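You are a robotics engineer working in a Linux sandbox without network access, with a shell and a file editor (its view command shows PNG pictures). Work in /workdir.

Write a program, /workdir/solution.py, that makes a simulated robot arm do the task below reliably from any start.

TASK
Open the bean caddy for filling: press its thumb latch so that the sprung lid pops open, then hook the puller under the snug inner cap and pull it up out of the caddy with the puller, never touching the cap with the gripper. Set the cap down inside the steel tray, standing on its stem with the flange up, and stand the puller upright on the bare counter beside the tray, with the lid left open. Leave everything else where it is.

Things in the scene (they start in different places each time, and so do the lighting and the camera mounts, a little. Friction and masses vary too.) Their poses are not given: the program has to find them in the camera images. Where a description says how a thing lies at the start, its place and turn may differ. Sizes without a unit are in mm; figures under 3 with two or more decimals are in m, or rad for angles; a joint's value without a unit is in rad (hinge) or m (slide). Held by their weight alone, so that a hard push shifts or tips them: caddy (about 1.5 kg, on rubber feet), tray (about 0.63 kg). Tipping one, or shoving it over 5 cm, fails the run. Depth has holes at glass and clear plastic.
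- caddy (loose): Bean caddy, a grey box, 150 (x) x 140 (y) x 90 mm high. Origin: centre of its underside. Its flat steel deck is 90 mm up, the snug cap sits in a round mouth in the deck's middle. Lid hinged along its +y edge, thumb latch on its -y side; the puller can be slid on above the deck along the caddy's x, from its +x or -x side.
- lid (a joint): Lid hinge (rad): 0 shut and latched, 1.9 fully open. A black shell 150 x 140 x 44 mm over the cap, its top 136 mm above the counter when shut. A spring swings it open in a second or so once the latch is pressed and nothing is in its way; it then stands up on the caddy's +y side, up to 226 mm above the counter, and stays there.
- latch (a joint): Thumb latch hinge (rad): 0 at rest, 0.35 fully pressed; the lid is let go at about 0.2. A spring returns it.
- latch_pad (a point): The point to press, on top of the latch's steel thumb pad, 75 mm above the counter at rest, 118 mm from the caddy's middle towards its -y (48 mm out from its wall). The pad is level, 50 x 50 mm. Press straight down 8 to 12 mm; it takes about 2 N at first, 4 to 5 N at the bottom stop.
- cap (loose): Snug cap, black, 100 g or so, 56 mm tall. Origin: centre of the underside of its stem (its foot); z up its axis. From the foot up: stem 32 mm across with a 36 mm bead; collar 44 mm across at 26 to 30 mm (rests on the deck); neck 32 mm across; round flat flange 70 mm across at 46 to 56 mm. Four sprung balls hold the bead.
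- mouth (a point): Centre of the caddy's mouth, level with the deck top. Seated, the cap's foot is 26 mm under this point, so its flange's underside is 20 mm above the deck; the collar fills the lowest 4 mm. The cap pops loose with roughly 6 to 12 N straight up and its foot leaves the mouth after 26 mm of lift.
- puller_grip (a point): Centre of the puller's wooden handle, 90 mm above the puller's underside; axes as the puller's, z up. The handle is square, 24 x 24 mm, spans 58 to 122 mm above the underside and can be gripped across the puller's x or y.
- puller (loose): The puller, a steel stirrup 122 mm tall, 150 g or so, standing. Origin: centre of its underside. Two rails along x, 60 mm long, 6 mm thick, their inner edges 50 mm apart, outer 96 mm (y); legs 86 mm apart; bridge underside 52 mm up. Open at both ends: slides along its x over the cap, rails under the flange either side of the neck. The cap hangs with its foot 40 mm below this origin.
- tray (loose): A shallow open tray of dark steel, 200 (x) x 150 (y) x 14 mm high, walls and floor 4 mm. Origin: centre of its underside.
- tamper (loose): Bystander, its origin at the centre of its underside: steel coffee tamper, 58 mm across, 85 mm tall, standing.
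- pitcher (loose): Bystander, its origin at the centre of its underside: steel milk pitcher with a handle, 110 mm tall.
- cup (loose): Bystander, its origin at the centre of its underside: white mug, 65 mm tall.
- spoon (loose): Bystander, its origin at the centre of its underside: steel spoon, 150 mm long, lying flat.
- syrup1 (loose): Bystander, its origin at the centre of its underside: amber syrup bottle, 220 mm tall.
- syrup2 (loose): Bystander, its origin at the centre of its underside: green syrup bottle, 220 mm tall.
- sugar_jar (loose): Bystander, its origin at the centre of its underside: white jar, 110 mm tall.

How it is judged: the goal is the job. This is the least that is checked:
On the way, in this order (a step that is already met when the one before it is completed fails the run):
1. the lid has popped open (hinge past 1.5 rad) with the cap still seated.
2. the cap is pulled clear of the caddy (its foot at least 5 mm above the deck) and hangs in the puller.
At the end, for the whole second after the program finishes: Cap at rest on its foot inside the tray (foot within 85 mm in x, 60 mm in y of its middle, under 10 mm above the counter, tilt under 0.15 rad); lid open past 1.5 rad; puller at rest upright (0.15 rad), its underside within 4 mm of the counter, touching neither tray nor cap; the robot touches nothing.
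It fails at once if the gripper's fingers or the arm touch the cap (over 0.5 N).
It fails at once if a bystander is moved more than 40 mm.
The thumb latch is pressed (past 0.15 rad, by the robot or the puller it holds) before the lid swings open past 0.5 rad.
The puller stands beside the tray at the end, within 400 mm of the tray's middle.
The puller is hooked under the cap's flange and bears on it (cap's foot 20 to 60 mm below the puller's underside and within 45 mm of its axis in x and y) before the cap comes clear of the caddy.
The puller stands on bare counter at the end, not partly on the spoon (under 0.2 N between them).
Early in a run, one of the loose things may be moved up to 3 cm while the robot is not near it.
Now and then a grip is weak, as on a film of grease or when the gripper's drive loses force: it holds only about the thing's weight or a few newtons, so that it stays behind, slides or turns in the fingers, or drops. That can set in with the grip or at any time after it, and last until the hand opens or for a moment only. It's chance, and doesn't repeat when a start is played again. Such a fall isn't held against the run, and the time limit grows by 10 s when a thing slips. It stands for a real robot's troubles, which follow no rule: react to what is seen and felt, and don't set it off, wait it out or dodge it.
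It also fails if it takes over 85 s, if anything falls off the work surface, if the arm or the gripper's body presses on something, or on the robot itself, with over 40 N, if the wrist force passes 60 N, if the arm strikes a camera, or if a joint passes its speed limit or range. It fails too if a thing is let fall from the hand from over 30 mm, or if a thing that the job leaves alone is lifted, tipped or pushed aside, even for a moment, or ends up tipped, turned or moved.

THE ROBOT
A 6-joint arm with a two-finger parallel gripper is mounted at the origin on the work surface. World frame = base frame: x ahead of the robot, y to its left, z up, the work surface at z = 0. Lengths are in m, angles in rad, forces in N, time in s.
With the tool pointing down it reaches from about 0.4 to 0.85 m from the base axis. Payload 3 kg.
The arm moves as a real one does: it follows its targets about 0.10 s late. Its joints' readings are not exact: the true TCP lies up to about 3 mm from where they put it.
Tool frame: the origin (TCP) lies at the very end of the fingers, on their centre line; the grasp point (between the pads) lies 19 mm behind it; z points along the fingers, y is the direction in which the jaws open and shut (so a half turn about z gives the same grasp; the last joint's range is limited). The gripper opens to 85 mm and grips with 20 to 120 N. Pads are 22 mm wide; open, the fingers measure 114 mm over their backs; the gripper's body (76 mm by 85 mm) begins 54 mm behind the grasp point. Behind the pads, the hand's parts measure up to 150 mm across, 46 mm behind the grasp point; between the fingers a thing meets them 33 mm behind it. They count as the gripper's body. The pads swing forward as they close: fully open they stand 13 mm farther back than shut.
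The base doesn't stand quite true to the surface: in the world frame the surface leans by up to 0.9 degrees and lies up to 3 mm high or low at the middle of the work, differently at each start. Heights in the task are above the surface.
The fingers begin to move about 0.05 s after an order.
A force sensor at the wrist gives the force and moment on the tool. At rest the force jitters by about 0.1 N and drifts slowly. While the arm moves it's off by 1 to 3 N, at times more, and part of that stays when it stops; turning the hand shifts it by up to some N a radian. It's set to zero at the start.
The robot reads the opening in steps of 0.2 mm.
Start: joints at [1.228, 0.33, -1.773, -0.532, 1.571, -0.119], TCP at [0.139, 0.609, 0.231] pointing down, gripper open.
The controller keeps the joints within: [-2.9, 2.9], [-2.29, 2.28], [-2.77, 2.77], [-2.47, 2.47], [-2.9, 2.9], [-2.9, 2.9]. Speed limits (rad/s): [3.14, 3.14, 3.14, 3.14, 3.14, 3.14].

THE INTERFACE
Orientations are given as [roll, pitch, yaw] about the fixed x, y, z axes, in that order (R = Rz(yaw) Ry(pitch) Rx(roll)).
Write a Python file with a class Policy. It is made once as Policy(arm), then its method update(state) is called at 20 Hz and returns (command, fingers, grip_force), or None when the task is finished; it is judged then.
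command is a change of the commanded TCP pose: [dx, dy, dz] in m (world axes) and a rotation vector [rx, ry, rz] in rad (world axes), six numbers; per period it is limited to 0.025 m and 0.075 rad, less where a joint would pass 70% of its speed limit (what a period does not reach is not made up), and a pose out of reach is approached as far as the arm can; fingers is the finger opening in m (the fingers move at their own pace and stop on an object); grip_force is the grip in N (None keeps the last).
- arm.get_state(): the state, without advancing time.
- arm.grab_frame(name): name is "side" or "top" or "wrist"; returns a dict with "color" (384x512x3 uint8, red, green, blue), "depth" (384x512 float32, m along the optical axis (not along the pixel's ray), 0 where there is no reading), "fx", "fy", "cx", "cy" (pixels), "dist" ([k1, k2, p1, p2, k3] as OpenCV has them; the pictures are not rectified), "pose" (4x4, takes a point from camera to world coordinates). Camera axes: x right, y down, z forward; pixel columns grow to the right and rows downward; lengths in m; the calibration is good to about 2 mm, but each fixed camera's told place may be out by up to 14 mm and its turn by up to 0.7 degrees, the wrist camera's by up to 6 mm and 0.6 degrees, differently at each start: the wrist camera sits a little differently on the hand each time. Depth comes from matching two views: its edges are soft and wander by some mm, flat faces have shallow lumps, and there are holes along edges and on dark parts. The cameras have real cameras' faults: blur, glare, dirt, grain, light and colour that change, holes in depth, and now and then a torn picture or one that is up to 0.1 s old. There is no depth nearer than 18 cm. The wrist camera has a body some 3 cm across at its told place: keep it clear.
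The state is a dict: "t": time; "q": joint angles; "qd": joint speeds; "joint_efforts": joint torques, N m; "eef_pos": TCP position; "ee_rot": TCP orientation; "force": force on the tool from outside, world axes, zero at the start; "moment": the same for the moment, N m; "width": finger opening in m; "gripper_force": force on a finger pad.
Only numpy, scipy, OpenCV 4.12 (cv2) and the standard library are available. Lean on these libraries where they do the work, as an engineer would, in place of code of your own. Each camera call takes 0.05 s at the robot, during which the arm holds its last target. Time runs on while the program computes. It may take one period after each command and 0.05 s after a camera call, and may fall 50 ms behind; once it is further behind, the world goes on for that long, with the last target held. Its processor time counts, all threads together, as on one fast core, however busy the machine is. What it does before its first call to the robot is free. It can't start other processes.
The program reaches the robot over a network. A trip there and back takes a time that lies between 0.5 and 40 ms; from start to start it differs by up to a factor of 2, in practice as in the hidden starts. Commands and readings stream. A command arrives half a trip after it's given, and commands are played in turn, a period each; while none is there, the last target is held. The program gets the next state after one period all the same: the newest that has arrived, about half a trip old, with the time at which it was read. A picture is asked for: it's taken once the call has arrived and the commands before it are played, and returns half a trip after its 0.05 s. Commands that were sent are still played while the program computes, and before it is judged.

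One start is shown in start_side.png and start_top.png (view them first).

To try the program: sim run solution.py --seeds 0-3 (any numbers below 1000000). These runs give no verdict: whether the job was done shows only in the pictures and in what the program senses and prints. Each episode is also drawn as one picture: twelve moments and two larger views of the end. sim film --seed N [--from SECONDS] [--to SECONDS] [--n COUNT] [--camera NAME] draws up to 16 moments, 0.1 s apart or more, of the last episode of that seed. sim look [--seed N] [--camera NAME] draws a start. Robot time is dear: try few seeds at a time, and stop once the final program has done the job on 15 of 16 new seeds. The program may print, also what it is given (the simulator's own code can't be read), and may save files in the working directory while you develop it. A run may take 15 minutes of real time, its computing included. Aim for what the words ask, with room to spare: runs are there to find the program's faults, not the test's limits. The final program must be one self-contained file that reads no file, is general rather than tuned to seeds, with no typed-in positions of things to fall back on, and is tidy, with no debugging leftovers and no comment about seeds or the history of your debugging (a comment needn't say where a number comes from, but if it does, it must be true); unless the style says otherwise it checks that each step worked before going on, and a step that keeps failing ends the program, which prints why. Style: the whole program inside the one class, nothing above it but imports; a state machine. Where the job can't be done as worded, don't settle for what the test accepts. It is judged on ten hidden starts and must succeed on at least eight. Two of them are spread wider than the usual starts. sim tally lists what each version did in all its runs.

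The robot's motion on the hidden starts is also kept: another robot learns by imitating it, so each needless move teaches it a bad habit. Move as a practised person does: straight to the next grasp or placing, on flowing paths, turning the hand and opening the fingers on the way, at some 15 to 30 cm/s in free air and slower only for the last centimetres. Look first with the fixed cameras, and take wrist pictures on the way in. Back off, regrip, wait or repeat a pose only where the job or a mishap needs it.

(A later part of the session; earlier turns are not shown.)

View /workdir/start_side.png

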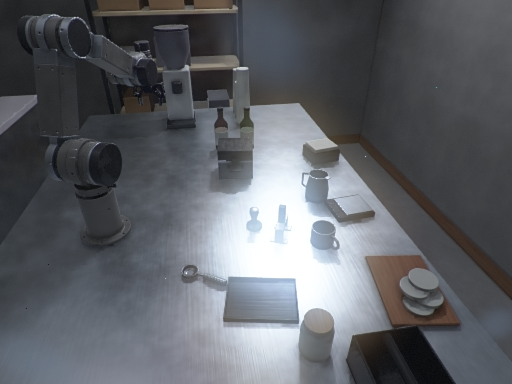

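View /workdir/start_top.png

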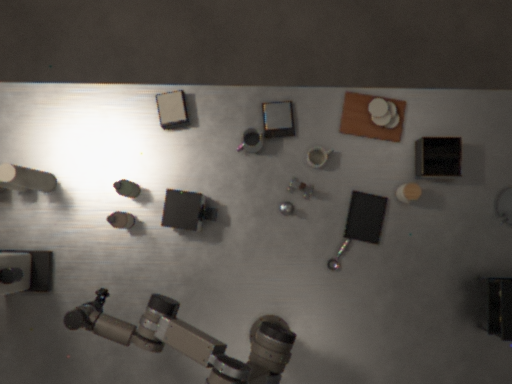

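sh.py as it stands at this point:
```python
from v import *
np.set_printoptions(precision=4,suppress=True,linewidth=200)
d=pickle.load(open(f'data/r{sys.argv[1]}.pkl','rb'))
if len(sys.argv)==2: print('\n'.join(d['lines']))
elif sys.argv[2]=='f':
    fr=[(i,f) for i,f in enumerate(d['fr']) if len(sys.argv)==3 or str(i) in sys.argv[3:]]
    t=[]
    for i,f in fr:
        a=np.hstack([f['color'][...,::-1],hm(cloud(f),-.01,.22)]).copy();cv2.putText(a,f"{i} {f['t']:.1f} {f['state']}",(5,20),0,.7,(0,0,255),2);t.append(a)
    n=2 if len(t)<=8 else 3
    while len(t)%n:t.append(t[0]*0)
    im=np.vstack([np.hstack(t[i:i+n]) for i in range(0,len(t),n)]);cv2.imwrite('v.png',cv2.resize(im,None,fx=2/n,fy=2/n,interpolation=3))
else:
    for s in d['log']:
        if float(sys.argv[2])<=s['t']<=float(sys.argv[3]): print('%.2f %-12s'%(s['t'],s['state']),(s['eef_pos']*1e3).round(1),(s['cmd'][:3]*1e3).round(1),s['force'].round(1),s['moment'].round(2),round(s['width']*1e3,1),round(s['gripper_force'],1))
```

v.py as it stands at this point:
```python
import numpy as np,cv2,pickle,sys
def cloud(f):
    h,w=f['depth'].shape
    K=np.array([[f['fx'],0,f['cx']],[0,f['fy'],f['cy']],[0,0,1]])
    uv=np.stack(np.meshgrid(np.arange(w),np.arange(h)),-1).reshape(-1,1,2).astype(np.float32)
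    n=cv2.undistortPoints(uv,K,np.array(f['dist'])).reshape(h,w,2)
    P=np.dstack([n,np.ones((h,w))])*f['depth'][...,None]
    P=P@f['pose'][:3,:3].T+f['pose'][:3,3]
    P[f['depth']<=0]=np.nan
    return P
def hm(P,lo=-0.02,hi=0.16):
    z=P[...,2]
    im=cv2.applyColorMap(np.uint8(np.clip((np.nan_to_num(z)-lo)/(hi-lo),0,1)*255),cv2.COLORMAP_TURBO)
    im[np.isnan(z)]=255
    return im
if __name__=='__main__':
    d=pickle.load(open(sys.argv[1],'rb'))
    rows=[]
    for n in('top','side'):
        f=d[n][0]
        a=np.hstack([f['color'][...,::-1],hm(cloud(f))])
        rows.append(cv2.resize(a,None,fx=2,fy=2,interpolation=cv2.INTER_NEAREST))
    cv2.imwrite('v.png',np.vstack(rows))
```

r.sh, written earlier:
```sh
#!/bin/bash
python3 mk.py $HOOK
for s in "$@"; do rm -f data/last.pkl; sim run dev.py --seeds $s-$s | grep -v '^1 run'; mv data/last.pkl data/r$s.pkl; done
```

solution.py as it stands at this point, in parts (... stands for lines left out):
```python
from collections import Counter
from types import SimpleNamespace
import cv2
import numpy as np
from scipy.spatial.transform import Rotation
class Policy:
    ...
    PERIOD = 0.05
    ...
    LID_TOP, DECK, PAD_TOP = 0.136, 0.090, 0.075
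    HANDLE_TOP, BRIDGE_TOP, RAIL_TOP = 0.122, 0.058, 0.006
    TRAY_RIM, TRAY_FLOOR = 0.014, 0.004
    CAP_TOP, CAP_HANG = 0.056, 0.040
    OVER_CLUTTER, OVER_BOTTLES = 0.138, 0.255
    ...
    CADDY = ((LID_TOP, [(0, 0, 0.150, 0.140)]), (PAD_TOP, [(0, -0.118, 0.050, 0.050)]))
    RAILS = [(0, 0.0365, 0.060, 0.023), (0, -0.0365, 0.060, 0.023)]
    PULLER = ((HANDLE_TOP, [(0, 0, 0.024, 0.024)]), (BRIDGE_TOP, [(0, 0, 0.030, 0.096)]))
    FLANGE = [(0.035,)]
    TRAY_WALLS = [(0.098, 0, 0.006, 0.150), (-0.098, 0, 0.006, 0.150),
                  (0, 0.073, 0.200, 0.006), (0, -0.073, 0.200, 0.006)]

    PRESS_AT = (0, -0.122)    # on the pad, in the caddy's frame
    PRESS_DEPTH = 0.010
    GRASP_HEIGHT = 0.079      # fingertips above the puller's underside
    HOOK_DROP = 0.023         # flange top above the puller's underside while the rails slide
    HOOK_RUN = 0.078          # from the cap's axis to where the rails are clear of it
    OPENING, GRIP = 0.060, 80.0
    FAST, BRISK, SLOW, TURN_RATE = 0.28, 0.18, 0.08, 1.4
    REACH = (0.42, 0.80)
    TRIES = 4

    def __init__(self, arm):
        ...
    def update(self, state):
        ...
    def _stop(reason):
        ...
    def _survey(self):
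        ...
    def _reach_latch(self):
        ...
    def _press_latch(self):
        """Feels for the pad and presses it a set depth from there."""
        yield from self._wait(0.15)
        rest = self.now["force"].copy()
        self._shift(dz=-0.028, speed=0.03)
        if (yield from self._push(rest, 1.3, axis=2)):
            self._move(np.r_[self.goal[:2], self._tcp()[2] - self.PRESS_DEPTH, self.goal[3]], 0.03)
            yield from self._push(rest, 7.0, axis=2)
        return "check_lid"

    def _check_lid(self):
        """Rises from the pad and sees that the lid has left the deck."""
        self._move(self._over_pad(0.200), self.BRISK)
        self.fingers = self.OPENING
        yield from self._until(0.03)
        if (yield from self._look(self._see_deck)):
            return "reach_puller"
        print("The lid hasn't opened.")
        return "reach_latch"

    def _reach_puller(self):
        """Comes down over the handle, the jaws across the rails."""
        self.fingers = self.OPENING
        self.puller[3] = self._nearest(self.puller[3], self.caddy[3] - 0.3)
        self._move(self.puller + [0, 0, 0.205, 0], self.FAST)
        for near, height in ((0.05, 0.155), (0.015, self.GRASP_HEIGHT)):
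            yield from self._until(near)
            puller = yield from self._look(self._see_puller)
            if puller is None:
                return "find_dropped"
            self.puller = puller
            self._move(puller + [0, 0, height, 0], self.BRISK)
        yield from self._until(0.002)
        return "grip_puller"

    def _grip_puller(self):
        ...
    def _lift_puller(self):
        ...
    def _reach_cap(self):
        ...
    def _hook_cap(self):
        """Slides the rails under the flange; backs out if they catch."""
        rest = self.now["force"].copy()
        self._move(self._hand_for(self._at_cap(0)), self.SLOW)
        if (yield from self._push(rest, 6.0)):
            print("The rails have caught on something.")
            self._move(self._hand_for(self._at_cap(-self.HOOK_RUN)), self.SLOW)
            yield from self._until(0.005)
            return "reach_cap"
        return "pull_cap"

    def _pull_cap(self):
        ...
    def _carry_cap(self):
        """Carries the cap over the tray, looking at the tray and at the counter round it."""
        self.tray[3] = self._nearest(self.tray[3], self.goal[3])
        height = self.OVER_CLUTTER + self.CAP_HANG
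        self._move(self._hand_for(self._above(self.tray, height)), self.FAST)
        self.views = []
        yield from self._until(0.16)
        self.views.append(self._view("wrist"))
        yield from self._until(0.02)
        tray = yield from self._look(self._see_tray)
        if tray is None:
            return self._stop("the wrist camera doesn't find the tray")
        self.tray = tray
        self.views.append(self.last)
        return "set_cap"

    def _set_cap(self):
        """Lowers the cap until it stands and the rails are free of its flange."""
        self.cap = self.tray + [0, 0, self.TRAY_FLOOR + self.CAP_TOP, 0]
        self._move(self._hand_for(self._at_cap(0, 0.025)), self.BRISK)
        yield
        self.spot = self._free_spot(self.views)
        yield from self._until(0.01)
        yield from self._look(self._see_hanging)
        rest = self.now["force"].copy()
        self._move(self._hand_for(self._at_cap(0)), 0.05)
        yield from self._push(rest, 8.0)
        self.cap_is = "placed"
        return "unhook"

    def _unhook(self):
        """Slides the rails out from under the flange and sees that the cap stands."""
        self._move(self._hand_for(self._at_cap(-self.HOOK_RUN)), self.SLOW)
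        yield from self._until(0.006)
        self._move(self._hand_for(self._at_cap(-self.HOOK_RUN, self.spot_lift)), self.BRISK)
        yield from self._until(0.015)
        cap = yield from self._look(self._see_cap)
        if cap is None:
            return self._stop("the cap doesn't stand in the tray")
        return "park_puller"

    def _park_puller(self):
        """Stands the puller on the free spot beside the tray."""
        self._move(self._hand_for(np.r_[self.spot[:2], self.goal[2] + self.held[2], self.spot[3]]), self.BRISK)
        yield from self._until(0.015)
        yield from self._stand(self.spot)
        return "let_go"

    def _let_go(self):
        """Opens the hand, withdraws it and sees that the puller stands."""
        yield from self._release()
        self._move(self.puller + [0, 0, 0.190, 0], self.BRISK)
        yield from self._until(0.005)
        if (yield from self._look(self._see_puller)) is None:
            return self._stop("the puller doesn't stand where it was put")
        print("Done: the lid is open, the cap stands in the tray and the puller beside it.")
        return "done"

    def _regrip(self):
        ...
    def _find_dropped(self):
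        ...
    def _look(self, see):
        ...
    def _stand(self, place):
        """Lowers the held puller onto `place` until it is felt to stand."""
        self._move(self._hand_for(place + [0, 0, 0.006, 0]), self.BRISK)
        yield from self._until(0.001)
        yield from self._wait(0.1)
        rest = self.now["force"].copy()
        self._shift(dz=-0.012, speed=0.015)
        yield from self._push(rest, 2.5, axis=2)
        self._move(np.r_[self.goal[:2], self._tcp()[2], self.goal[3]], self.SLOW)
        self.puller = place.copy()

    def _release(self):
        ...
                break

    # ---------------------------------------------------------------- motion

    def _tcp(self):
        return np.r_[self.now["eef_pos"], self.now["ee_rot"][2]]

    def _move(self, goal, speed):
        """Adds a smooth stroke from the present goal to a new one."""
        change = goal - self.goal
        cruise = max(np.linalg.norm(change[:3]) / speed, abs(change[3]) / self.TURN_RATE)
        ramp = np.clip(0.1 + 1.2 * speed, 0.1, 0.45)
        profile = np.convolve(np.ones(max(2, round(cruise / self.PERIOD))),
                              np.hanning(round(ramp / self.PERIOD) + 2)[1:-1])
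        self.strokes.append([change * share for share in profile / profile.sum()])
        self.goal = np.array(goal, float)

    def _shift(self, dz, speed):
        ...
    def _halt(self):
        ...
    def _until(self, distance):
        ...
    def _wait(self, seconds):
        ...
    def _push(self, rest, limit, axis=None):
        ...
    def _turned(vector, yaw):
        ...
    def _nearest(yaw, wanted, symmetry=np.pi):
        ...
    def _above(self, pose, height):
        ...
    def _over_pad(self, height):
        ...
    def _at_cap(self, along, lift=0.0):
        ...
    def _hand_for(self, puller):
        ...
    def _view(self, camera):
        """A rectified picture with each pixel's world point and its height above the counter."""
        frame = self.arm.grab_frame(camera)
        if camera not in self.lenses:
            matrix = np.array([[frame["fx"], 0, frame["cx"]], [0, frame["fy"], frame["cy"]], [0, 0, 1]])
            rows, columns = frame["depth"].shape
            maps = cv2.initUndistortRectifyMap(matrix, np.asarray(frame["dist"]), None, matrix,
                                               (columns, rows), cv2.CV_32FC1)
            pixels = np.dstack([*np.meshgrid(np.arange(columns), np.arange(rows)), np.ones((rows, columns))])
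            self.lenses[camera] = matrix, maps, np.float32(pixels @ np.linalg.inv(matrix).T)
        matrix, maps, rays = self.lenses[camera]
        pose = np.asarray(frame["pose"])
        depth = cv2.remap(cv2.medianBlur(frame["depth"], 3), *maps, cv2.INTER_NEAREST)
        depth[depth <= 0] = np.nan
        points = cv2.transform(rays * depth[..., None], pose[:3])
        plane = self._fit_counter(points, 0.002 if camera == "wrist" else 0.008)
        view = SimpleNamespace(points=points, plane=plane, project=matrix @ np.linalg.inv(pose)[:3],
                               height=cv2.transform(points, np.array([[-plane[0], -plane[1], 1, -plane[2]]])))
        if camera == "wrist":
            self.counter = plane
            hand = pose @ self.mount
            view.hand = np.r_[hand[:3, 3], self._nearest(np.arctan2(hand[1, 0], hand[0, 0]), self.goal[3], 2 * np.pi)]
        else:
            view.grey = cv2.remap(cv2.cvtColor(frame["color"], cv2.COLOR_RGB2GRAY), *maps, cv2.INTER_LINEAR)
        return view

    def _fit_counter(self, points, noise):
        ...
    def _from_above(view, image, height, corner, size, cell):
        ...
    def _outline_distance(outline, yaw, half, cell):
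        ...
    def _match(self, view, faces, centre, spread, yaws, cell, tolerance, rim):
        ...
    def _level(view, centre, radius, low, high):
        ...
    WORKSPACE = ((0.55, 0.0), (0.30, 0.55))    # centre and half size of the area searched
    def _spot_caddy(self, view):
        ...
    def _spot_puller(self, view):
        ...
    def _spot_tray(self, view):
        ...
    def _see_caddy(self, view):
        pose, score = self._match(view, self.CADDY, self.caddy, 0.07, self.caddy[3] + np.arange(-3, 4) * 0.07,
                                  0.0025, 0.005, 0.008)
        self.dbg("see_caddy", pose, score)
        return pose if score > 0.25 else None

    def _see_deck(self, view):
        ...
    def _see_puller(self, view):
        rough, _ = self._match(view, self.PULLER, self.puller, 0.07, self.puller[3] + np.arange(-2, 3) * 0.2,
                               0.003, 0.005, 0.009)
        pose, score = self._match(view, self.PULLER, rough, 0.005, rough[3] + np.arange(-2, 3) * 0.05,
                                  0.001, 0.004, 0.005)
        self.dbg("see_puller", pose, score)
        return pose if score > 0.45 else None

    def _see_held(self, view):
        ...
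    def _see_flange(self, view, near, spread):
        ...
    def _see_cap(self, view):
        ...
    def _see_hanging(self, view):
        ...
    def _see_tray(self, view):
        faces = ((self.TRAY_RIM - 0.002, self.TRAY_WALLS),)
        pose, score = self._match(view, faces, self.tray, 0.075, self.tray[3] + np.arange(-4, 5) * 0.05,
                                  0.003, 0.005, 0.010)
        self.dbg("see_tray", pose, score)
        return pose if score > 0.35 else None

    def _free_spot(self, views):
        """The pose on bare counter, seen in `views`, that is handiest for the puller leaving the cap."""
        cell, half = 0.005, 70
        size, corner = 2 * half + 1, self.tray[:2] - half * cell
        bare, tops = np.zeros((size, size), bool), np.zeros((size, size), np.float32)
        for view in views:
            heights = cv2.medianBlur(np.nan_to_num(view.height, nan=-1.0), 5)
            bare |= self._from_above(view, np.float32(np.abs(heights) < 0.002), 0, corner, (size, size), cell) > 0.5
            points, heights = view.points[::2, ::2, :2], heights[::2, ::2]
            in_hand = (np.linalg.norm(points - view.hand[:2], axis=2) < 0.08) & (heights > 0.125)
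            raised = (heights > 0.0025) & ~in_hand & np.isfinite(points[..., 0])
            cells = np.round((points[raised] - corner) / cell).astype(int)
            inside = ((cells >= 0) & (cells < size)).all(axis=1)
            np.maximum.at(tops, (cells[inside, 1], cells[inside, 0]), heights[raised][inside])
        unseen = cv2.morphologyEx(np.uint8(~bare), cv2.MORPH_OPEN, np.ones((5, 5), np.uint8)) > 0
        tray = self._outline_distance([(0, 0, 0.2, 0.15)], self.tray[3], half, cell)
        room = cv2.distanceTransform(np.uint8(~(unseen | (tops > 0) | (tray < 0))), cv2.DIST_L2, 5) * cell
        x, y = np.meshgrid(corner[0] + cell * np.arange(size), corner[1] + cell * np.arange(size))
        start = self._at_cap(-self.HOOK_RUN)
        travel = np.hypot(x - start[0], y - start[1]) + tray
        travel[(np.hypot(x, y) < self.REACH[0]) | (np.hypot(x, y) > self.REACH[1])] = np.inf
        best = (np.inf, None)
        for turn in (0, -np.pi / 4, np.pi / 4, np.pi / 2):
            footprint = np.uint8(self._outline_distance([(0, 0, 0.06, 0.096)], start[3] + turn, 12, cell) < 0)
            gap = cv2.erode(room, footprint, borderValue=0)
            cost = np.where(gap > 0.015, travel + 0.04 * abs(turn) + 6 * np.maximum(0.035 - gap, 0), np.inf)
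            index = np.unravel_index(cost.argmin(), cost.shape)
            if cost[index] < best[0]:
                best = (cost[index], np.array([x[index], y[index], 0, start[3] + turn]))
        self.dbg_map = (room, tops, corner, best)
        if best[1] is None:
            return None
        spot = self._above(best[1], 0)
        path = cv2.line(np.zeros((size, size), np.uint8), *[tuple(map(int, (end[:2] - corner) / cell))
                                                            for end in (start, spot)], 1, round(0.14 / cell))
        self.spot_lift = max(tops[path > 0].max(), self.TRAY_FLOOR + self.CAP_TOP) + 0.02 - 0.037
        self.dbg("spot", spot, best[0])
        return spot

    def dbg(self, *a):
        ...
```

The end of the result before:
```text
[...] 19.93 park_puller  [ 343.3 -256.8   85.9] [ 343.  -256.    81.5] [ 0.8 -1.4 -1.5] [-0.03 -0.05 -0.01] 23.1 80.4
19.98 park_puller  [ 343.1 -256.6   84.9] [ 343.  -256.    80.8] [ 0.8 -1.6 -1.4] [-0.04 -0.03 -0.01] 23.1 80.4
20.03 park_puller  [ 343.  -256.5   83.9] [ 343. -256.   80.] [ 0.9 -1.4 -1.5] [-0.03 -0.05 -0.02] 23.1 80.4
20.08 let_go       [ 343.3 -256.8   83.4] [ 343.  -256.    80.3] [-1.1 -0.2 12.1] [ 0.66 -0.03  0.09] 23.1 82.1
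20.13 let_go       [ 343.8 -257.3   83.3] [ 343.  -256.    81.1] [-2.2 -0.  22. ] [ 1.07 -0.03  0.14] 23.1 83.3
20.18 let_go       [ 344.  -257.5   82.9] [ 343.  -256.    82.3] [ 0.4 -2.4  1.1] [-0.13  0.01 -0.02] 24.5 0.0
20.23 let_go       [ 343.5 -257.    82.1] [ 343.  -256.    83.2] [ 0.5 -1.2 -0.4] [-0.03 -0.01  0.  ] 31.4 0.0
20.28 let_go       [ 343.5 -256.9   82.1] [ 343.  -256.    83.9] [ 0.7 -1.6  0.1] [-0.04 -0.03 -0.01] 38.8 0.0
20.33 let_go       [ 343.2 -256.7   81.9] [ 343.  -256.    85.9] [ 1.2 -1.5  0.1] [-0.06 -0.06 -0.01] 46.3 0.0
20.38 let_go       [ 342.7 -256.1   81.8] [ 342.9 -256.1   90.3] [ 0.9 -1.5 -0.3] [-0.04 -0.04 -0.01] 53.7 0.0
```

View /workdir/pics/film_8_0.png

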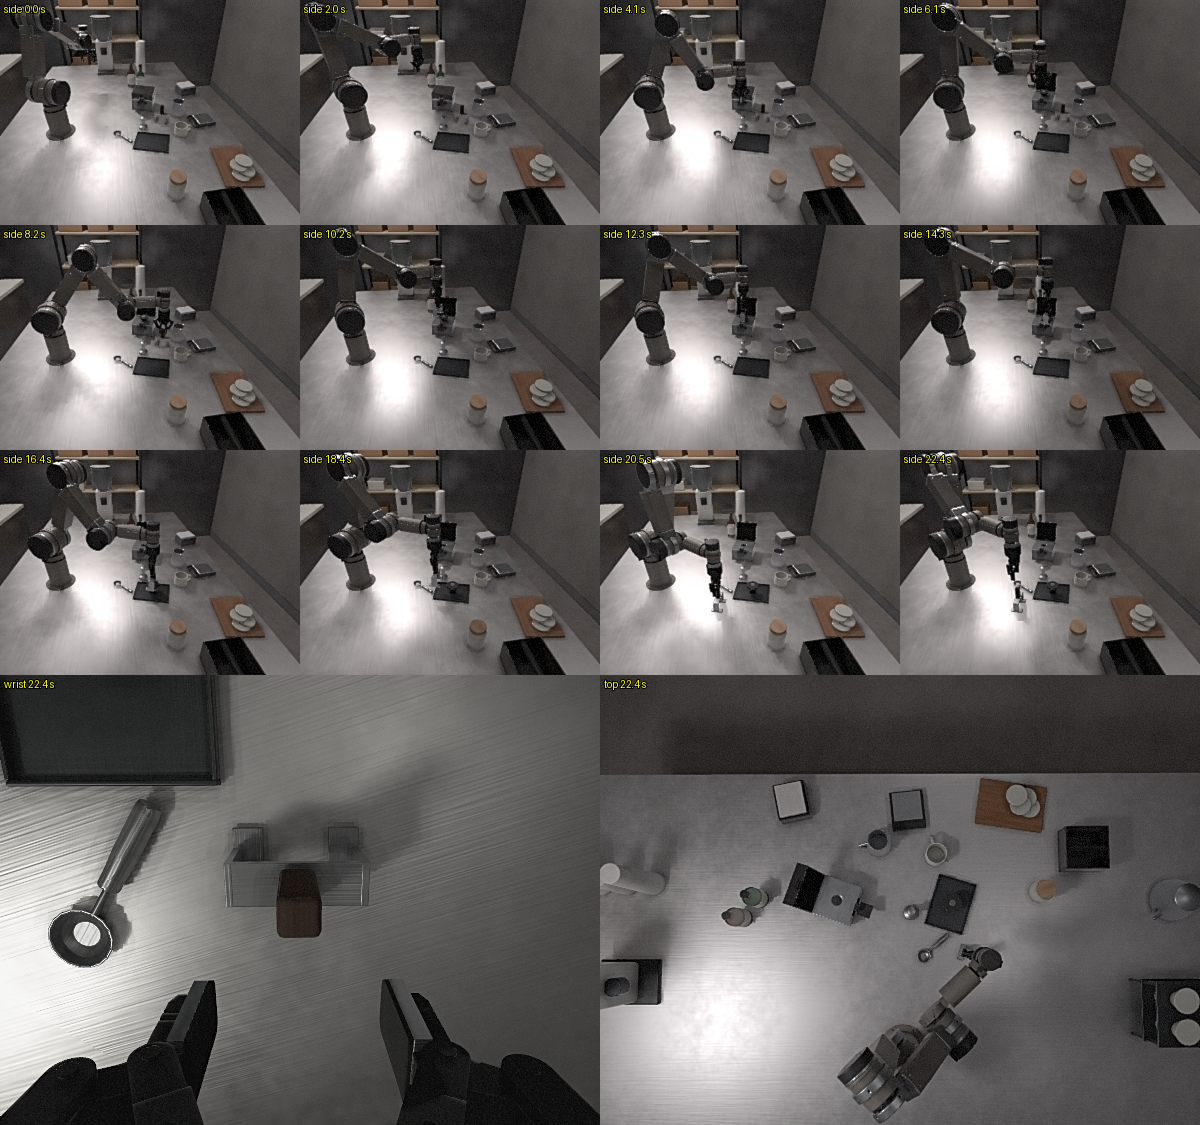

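```bash
cd /workdir; python3 sh.py 0 10.6 11.9; echo; python3 sh.py 0 16.8 18; cat > mp.py <<'E'
from v import *
t=[]
for s in sys.argv[1:]:
    m=pickle.load(open(f'data/r{s}.pkl','rb'))['map']
    if m is None: continue
    room,tops,corner,best=m
    im=cv2.applyColorMap(np.uint8(np.clip(room/.08,0,1)*255),cv2.COLORMAP_VIRIDIS);im[room==0]=0;im[tops>0]=(0,0,255)
    im=cv2.resize(im,None,fx=3,fy=3,interpolation=0)
    if best[1] is not None:
        p=best[1];cv2.polylines(im,[np.int32(cv2.boxPoints((tuple((p[:2]-corner)/.005*3),(36,58),np.degrees(p[3]))))],1,(255,255,255),2)
    im=im.transpose(1,0,2)[::-1,::-1].copy();cv2.putText(im,s,(5,20),0,.7,(255,255,255),2);t.append(im)
while len(t)%4:t.append(t[0]*0)
cv2.imwrite('v.png',np.vstack([np.hstack(t[i:i+4]) for i in range(0,len(t),4)]))
E
python3 mp.py 0
```

View /workdir/v.png

```text
10.62 reach_cap    [477.6 276.9 218.1] [472.9 273.4 204.2] [ 1.  -1.6 -1.5] [-0.01 -0.02  0.  ] 23.1 78.3
10.76 reach_cap    [474.3 275.5 211.8] [472.3 272.7 200.6] [ 0.2 -1.8 -1.6] [-0.05  0.02 -0.01] 23.1 78.3
10.81 reach_cap    [473.9 275.3 210.5] [472.  272.3 196.8] [ 0.9 -1.7 -0.6] [-0.03 -0.04 -0.01] 23.1 78.3
10.86 reach_cap    [473.2 275.  208. ] [471.8 272.1 193.1] [ 0.7 -1.6 -0.9] [-0.03 -0.03 -0.02] 23.1 78.3
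10.91 reach_cap    [472.3 274.7 204.3] [471.7 271.9 189.3] [ 1.4 -1.8 -1.5] [-0.05 -0.01 -0.02] 23.1 78.3
10.96 reach_cap    [471.6 274.4 200.3] [471.6 271.7 186.1] [ 1.4 -1.5 -1.9] [-0.05 -0.01 -0.01] 23.1 78.3
11.01 hook_cap     [471.2 274.2 196.2] [472.  271.4 184.2] [ 0.9 -1.7 -1.7] [-0.04 -0.03 -0.01] 23.1 78.3
11.06 hook_cap     [470.8 274.1 192.2] [473.9 270.7 183.7] [ 1.2 -1.4 -1.6] [-0.05 -0.03 -0.01] 23.1 78.3
11.11 hook_cap     [470.6 274.  188.6] [477.3 269.6 183.7] [ 0.6 -2.1 -2.4] [-0.05 -0.01 -0.02] 23.1 78.3
11.16 hook_cap     [470.9 273.7 186.1] [481.2 268.3 183.7] [-0.2 -1.  -2.5] [-0.03  0.03 -0.02] 23.1 78.3
11.21 hook_cap     [471.9 272.7 184.2] [485.1 267.  183.7] [ 0.6 -0.5 -1.5] [ 0.01 -0.04 -0.02] 23.1 78.3
11.26 hook_cap     [472.7 270.7 181.6] [489.  265.7 183.7] [-1.2 -2.1 -3.4] [-0.07  0.15 -0.01] 23.1 78.3
11.31 hook_cap     [476.  269.2 181. ] [492.9 264.4 183.7] [ 0.  -2.  -2.3] [-0.05  0.03 -0.02] 23.1 78.3
11.36 hook_cap     [481.  268.  182.1] [496.8 263.1 183.7] [ 0.4 -1.7 -1.7] [-0.05 -0.01 -0.02] 23.1 78.3
11.41 hook_cap     [486.2 266.9 183.4] [500.7 261.8 183.7] [ 1.2 -2.1 -2.3] [-0.04 -0.04 -0.  ] 23.1 78.3
11.46 hook_cap     [490.9 265.6 184.1] [504.6 260.5 183.7] [ 1.5 -1.8 -1.7] [-0.04 -0.06 -0.02] 23.1 78.3
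11.51 hook_cap     [494.8 264.2 184.1] [508.5 259.3 183.7] [ 0.9 -1.5 -2.3] [-0.04 -0.03 -0.  ] 23.1 78.3
11.56 hook_cap     [498.8 262.8 184. ] [512.4 258.  183.7] [ 0.5 -1.5 -1.5] [-0.04 -0.02 -0.01] 23.1 78.3
11.61 hook_cap     [502.9 261.4 184.1] [516.3 256.7 183.7] [ 0.4 -1.7 -1.4] [-0.04 -0.03 -0.02] 23.1 78.3
11.66 hook_cap     [506.8 260.1 184.1] [520.2 255.4 183.7] [ 0.9 -1.8 -1.1] [-0.05 -0.02 -0.01] 23.1 78.3
11.71 hook_cap     [510.7 258.8 184.2] [524.1 254.1 183.7] [ 0.9 -1.7 -1.4] [-0.05 -0.03 -0.01] 23.1 78.3
11.76 hook_cap     [514.7 257.5 184.2] [528.  252.8 183.7] [ 0.8 -1.9 -1.3] [-0.04 -0.02 -0.02] 23.1 78.3
11.81 hook_cap     [518.6 256.2 184.2] [531.9 251.5 183.7] [ 0.7 -1.6 -1.5] [-0.05 -0.03 -0.01] 23.1 78.3
11.86 hook_cap     [522.5 254.9 184.2] [535.8 250.2 183.7] [ 0.4 -1.8 -1.5] [-0.04 -0.03 -0.02] 23.1 78.3

16.84 unhook       [ 534.6 -174.5  118.5] [ 523.2 -171.   119.9] [ 2.1 -1.7 -0.8] [-0.08 -0.12 -0.02] 23.1 80.3
16.89 unhook       [ 531.4 -172.9  116.7] [ 519.2 -169.8  119.9] [ 2.4 -2.6  1. ] [-0.42 -0.3  -0.01] 23.1 80.8
16.94 unhook       [ 528.2 -171.4  116.8] [ 515.3 -168.7  119.9] [ 1.6 -2.4 -0.3] [-0.17 -0.19 -0.01] 23.1 80.7
16.99 unhook       [ 524.6 -169.6  117.1] [ 511.3 -167.5  119.9] [ 1.3 -1.8 -1.5] [-0.05 -0.06 -0.03] 23.1 80.4
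17.04 unhook       [ 520.8 -167.8  117.5] [ 507.4 -166.4  119.9] [ 0.9 -1.8 -1. ] [-0.02 -0.03 -0.01] 23.1 80.4
17.09 unhook       [ 517.2 -166.3  118.1] [ 503.5 -165.2  119.9] [ 1.3 -1.1 -0.9] [-0.01 -0.06 -0.02] 23.1 80.4
17.14 unhook       [ 513.3 -165.5  118.7] [ 499.5 -164.1  119.9] [ 1.2 -0.9 -1.2] [-0.04 -0.04 -0.02] 23.1 80.4
17.19 unhook       [ 509.4 -164.7  119.1] [ 495.6 -162.9  119.9] [ 1.2 -1.6 -1.7] [-0.03 -0.04 -0.02] 23.1 80.4
17.24 unhook       [ 505.4 -163.9  119.5] [ 491.6 -161.8  119.9] [ 1.  -1.9 -1.4] [-0.05 -0.04 -0.02] 23.1 80.4
17.29 unhook       [ 501.4 -163.1  119.7] [ 487.7 -160.7  119.9] [ 0.8 -1.6 -1.7] [-0.05 -0.04 -0.02] 23.1 80.4
17.34 unhook       [ 497.4 -162.3  119.9] [ 483.7 -159.5  119.9] [ 1.  -1.8 -2. ] [-0.06 -0.03 -0.02] 23.1 80.4
17.39 unhook       [ 493.5 -161.4  120.1] [ 479.8 -158.4  119.9] [ 1.2 -1.7 -1.7] [-0.05 -0.04 -0.02] 23.1 80.4
17.44 unhook       [ 489.5 -160.4  120.1] [ 475.9 -157.2  119.9] [ 0.8 -2.  -2.3] [-0.06 -0.03 -0.01] 23.1 80.4
17.49 unhook       [ 485.5 -159.4  120.3] [ 471.9 -156.1  119.9] [ 1.1 -1.6 -2.2] [-0.06 -0.03 -0.02] 23.1 80.4
17.54 unhook       [ 481.6 -158.4  120.3] [ 468.  -154.9  119.9] [ 1.  -1.1 -2.3] [-0.04 -0.04 -0.01] 23.1 80.4
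17.59 unhook       [ 477.6 -157.3  120.4] [ 464.6 -153.9  119.9] [ 0.7 -1.1 -2.2] [-0.05 -0.03 -0.01] 23.1 80.4
17.64 unhook       [ 473.7 -156.2  120.4] [ 462.6 -153.3  120.3] [ 1.4 -1.1 -2.2] [-0.05 -0.04 -0.01] 23.1 80.4
17.69 unhook       [ 469.8 -155.1  120.4] [ 462.1 -153.2  122.3] [ 0.2 -1.1 -1.7] [-0.03 -0.02 -0.01] 23.1 80.4
17.74 unhook       [ 466.3 -154.1  120.5] [ 462.1 -153.2  126.6] [-0.1 -1.3 -1.7] [-0.02  0.02 -0.  ] 23.1 80.4
17.79 unhook       [ 463.8 -153.4  120.9] [ 462.1 -153.2  133.2] [-0.1 -1.1 -2.5] [ 0.    0.07 -0.01] 23.1 80.4
17.84 unhook       [ 463.5 -153.6  123.5] [ 462.1 -153.2  141.4] [ 0.5 -0.8 -2.7] [-0.    0.03 -0.01] 23.1 80.4
17.89 unhook       [ 463.1 -153.5  127.2] [ 462.1 -153.2  149.5] [ 2.2 -1.2 -1.3] [-0.1  -0.14 -0.02] 23.1 80.4
17.94 park_puller  [ 460.7 -152.3  130.4] [ 461.7 -153.5  156.1] [-0.  -0.4 -3.1] [ 0.02  0.08 -0.02] 23.1 80.4
```

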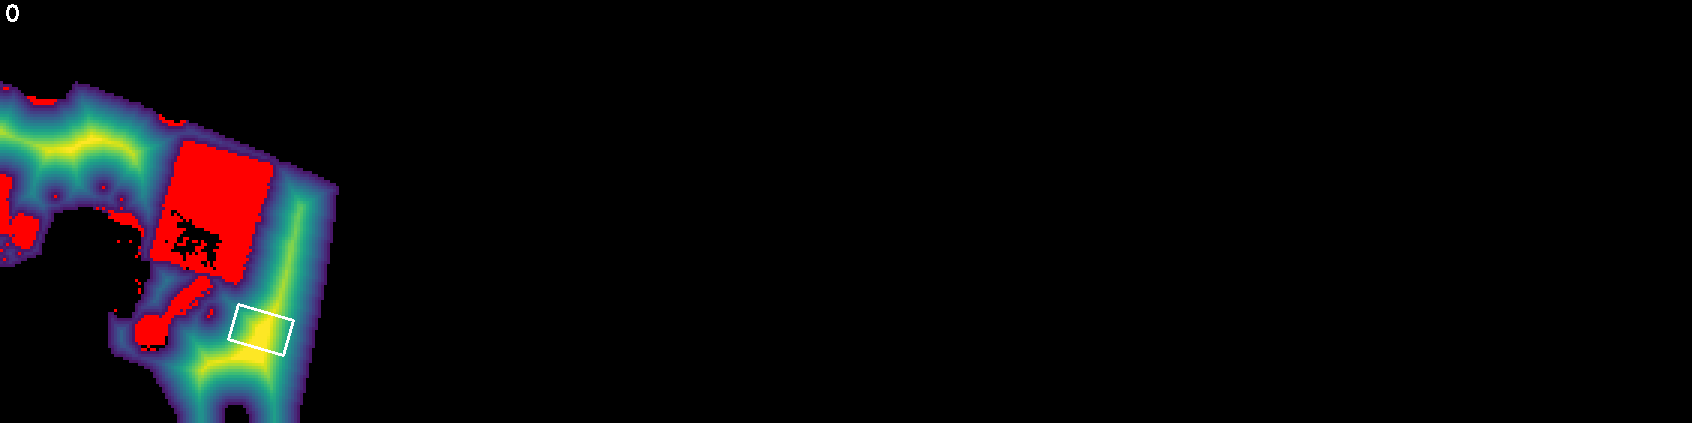

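```bash
cd /workdir; python3 - <<'E'
s=open('solution.py').read()
def rep(a,b):
    global s
    assert s.count(a)==1,a
    s=s.replace(a,b)
rep("(0, -0.122)","(0, -0.127)")
rep("rest, 7.0, axis=2","rest, 9.0, axis=2")
rep("HOOK_DROP = 0.023 ","HOOK_DROP = 0.022 ")
rep('''        self.fingers = self.OPENING
        yield from self._until(0.03)
        if (yield''','''        yield from self._until(0.08)
        self.fingers = self.OPENING
        yield from self._until(0.02)
        if (yield''')
a=s.index("        self.views = []");b=s.index('        return "set_cap"')
s=s[:a]+'''        yield from self._until(0.10)
        tray = yield from self._look(self._see_tray)
        if tray is None:
            return self._stop("the wrist camera doesn't find the tray")
        self.tray = tray
        self.views = [self.last]
        self._move(self._hand_for(self._above(self.tray, height)), self.BRISK)
'''+s[b:]
a=s.index("        self.cap = self.tray + [0, 0, self.TRAY_FLOOR");b=s.index('        self.cap_is = "placed"')
s=s[:a]+'''        yield from self._until(0.015)
        self.cap = self._above(self.tray, self.TRAY_FLOOR + self.CAP_TOP)
        self._move(self._hand_for(self._at_cap(0, 0.020)), self.BRISK)
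        while self._tcp()[2] > self.goal[2] + 0.112:
            yield
        self.views.append(self._view("wrist"))
        yield
        self.spot = self._free_spot(self.views)
        yield from self._until(0.002)
        yield from self._look(self._see_hanging)
        self.cap = self._above(self.tray, self.TRAY_FLOOR + self.CAP_TOP)
        rest = self.now["force"].copy()
        self._move(self._hand_for(self._at_cap(0)), 0.05)
        yield from self._push(rest, 8.0)
'''+s[b:]
rep('''        self._move(self._hand_for(self._at_cap(-self.HOOK_RUN)), self.SLOW)
        yield from self._until(0.006)''','''        self._move(self._hand_for(self._at_cap(-self.HOOK_RUN)), self.SLOW, ramp=0.7)
        yield from self._until(0.006)''')
rep("def _move(self, goal, speed):","def _move(self, goal, speed, ramp=None):")
rep("ramp = np.clip(0.1 + 1.2 * speed, 0.1, 0.45)","ramp = ramp or 0.1 + 1.2 * speed")
rep('''        self._move(self._hand_for(place + [0, 0, 0.006, 0]), self.BRISK)
        yield from self._until(0.001)
        yield from self._wait(0.1)
        rest = self.now["force"].copy()
        self._shift(dz=-0.012, speed=0.015)
''','''        self._move(self._hand_for(place + [0, 0, 0.020, 0]), self.BRISK)
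        yield from self._until(0.002)
        yield from self._look(self._see_held)
        place = self._above(place, 0)
        self._move(self._hand_for(place + [0, 0, 0.002, 0]), self.SLOW)
        yield from self._until(0.001)
        rest = self.now["force"].copy()
        self._shift(dz=-0.008, speed=0.01)
''')
rep('''            raised = (heights > 0.0025) & ~in_hand & np.isfinite(points[..., 0])''','''            smooth = cv2.morphologyEx(heights, cv2.MORPH_GRADIENT, np.ones((3, 3), np.uint8)) < 0.012
            raised = (heights > 0.0025) & smooth & ~in_hand & np.isfinite(points[..., 0])''')
rep('''            self.counter = plane
''','''            self.counter = plane
            self.dbg("   plane", np.r_[plane[:2], plane @ [pose[0, 3], pose[1, 3], 1], pose[:3, 3]], 0)
''')
rep("self.caddy, 0.07,","self.caddy, 0.085,");rep("self.puller, 0.07,","self.puller, 0.085,");rep("self.tray, 0.075,","self.tray, 0.085,")
open('solution.py','w').write(s)
E
time ./r.sh 1 2 3 4 5 6; python3 mp.py 1 2 3 4 5 6
```

View /workdir/v.png

```text
seed 1: ran (23.99 s)
  peaks (forces smoothed over 0.04 s; joint_speed as a share of its limit): {'wrist_N': 13.06, 'joint_speed': 0.54}
  printed:
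    Done: the lid is open, the cap stands in the tray and the puller beside it.
seed 1 drawn, picture: /workdir/pics/film_9_1.png
seed 2: ran (24.18 s)
  peaks (forces smoothed over 0.04 s; joint_speed as a share of its limit): {'wrist_N': 11.01, 'joint_speed': 0.55}
  printed:
    Done: the lid is open, the cap stands in the tray and the puller beside it.
seed 2 drawn, picture: /workdir/pics/film_10_2.png
seed 3: ran (24.47 s)
  peaks (forces smoothed over 0.04 s; joint_speed as a share of its limit): {'wrist_N': 11.27, 'joint_speed': 0.52}
  printed:
    Done: the lid is open, the cap stands in the tray and the puller beside it.
seed 3 drawn, picture: /workdir/pics/film_11_3.png
seed 4: ran (23.57 s)
  peaks (forces smoothed over 0.04 s; joint_speed as a share of its limit): {'wrist_N': 13.66, 'joint_speed': 0.48}
  printed:
    Done: the lid is open, the cap stands in the tray and the puller beside it.
seed 4 drawn, picture: /workdir/pics/film_12_4.png
seed 5: ran (24.89 s, 0.05 s of it while the program computed)
  peaks (forces smoothed over 0.04 s; joint_speed as a share of its limit): {'wrist_N': 11.78, 'joint_speed': 0.47}
  printed:
    Done: the lid is open, the cap stands in the tray and the puller beside it.
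seed 5 drawn, picture: /workdir/pics/film_13_5.png
seed 6: ran (23.61 s)
  peaks (forces smoothed over 0.04 s; joint_speed as a share of its limit): {'wrist_N': 22.27, 'joint_speed': 0.51}
  printed:
    Done: the lid is open, the cap stands in the tray and the puller beside it.
seed 6 drawn, picture: /workdir/pics/film_14_6.png

real	7m22.724s
user	0m0.432s
sys	0m0.174s
```

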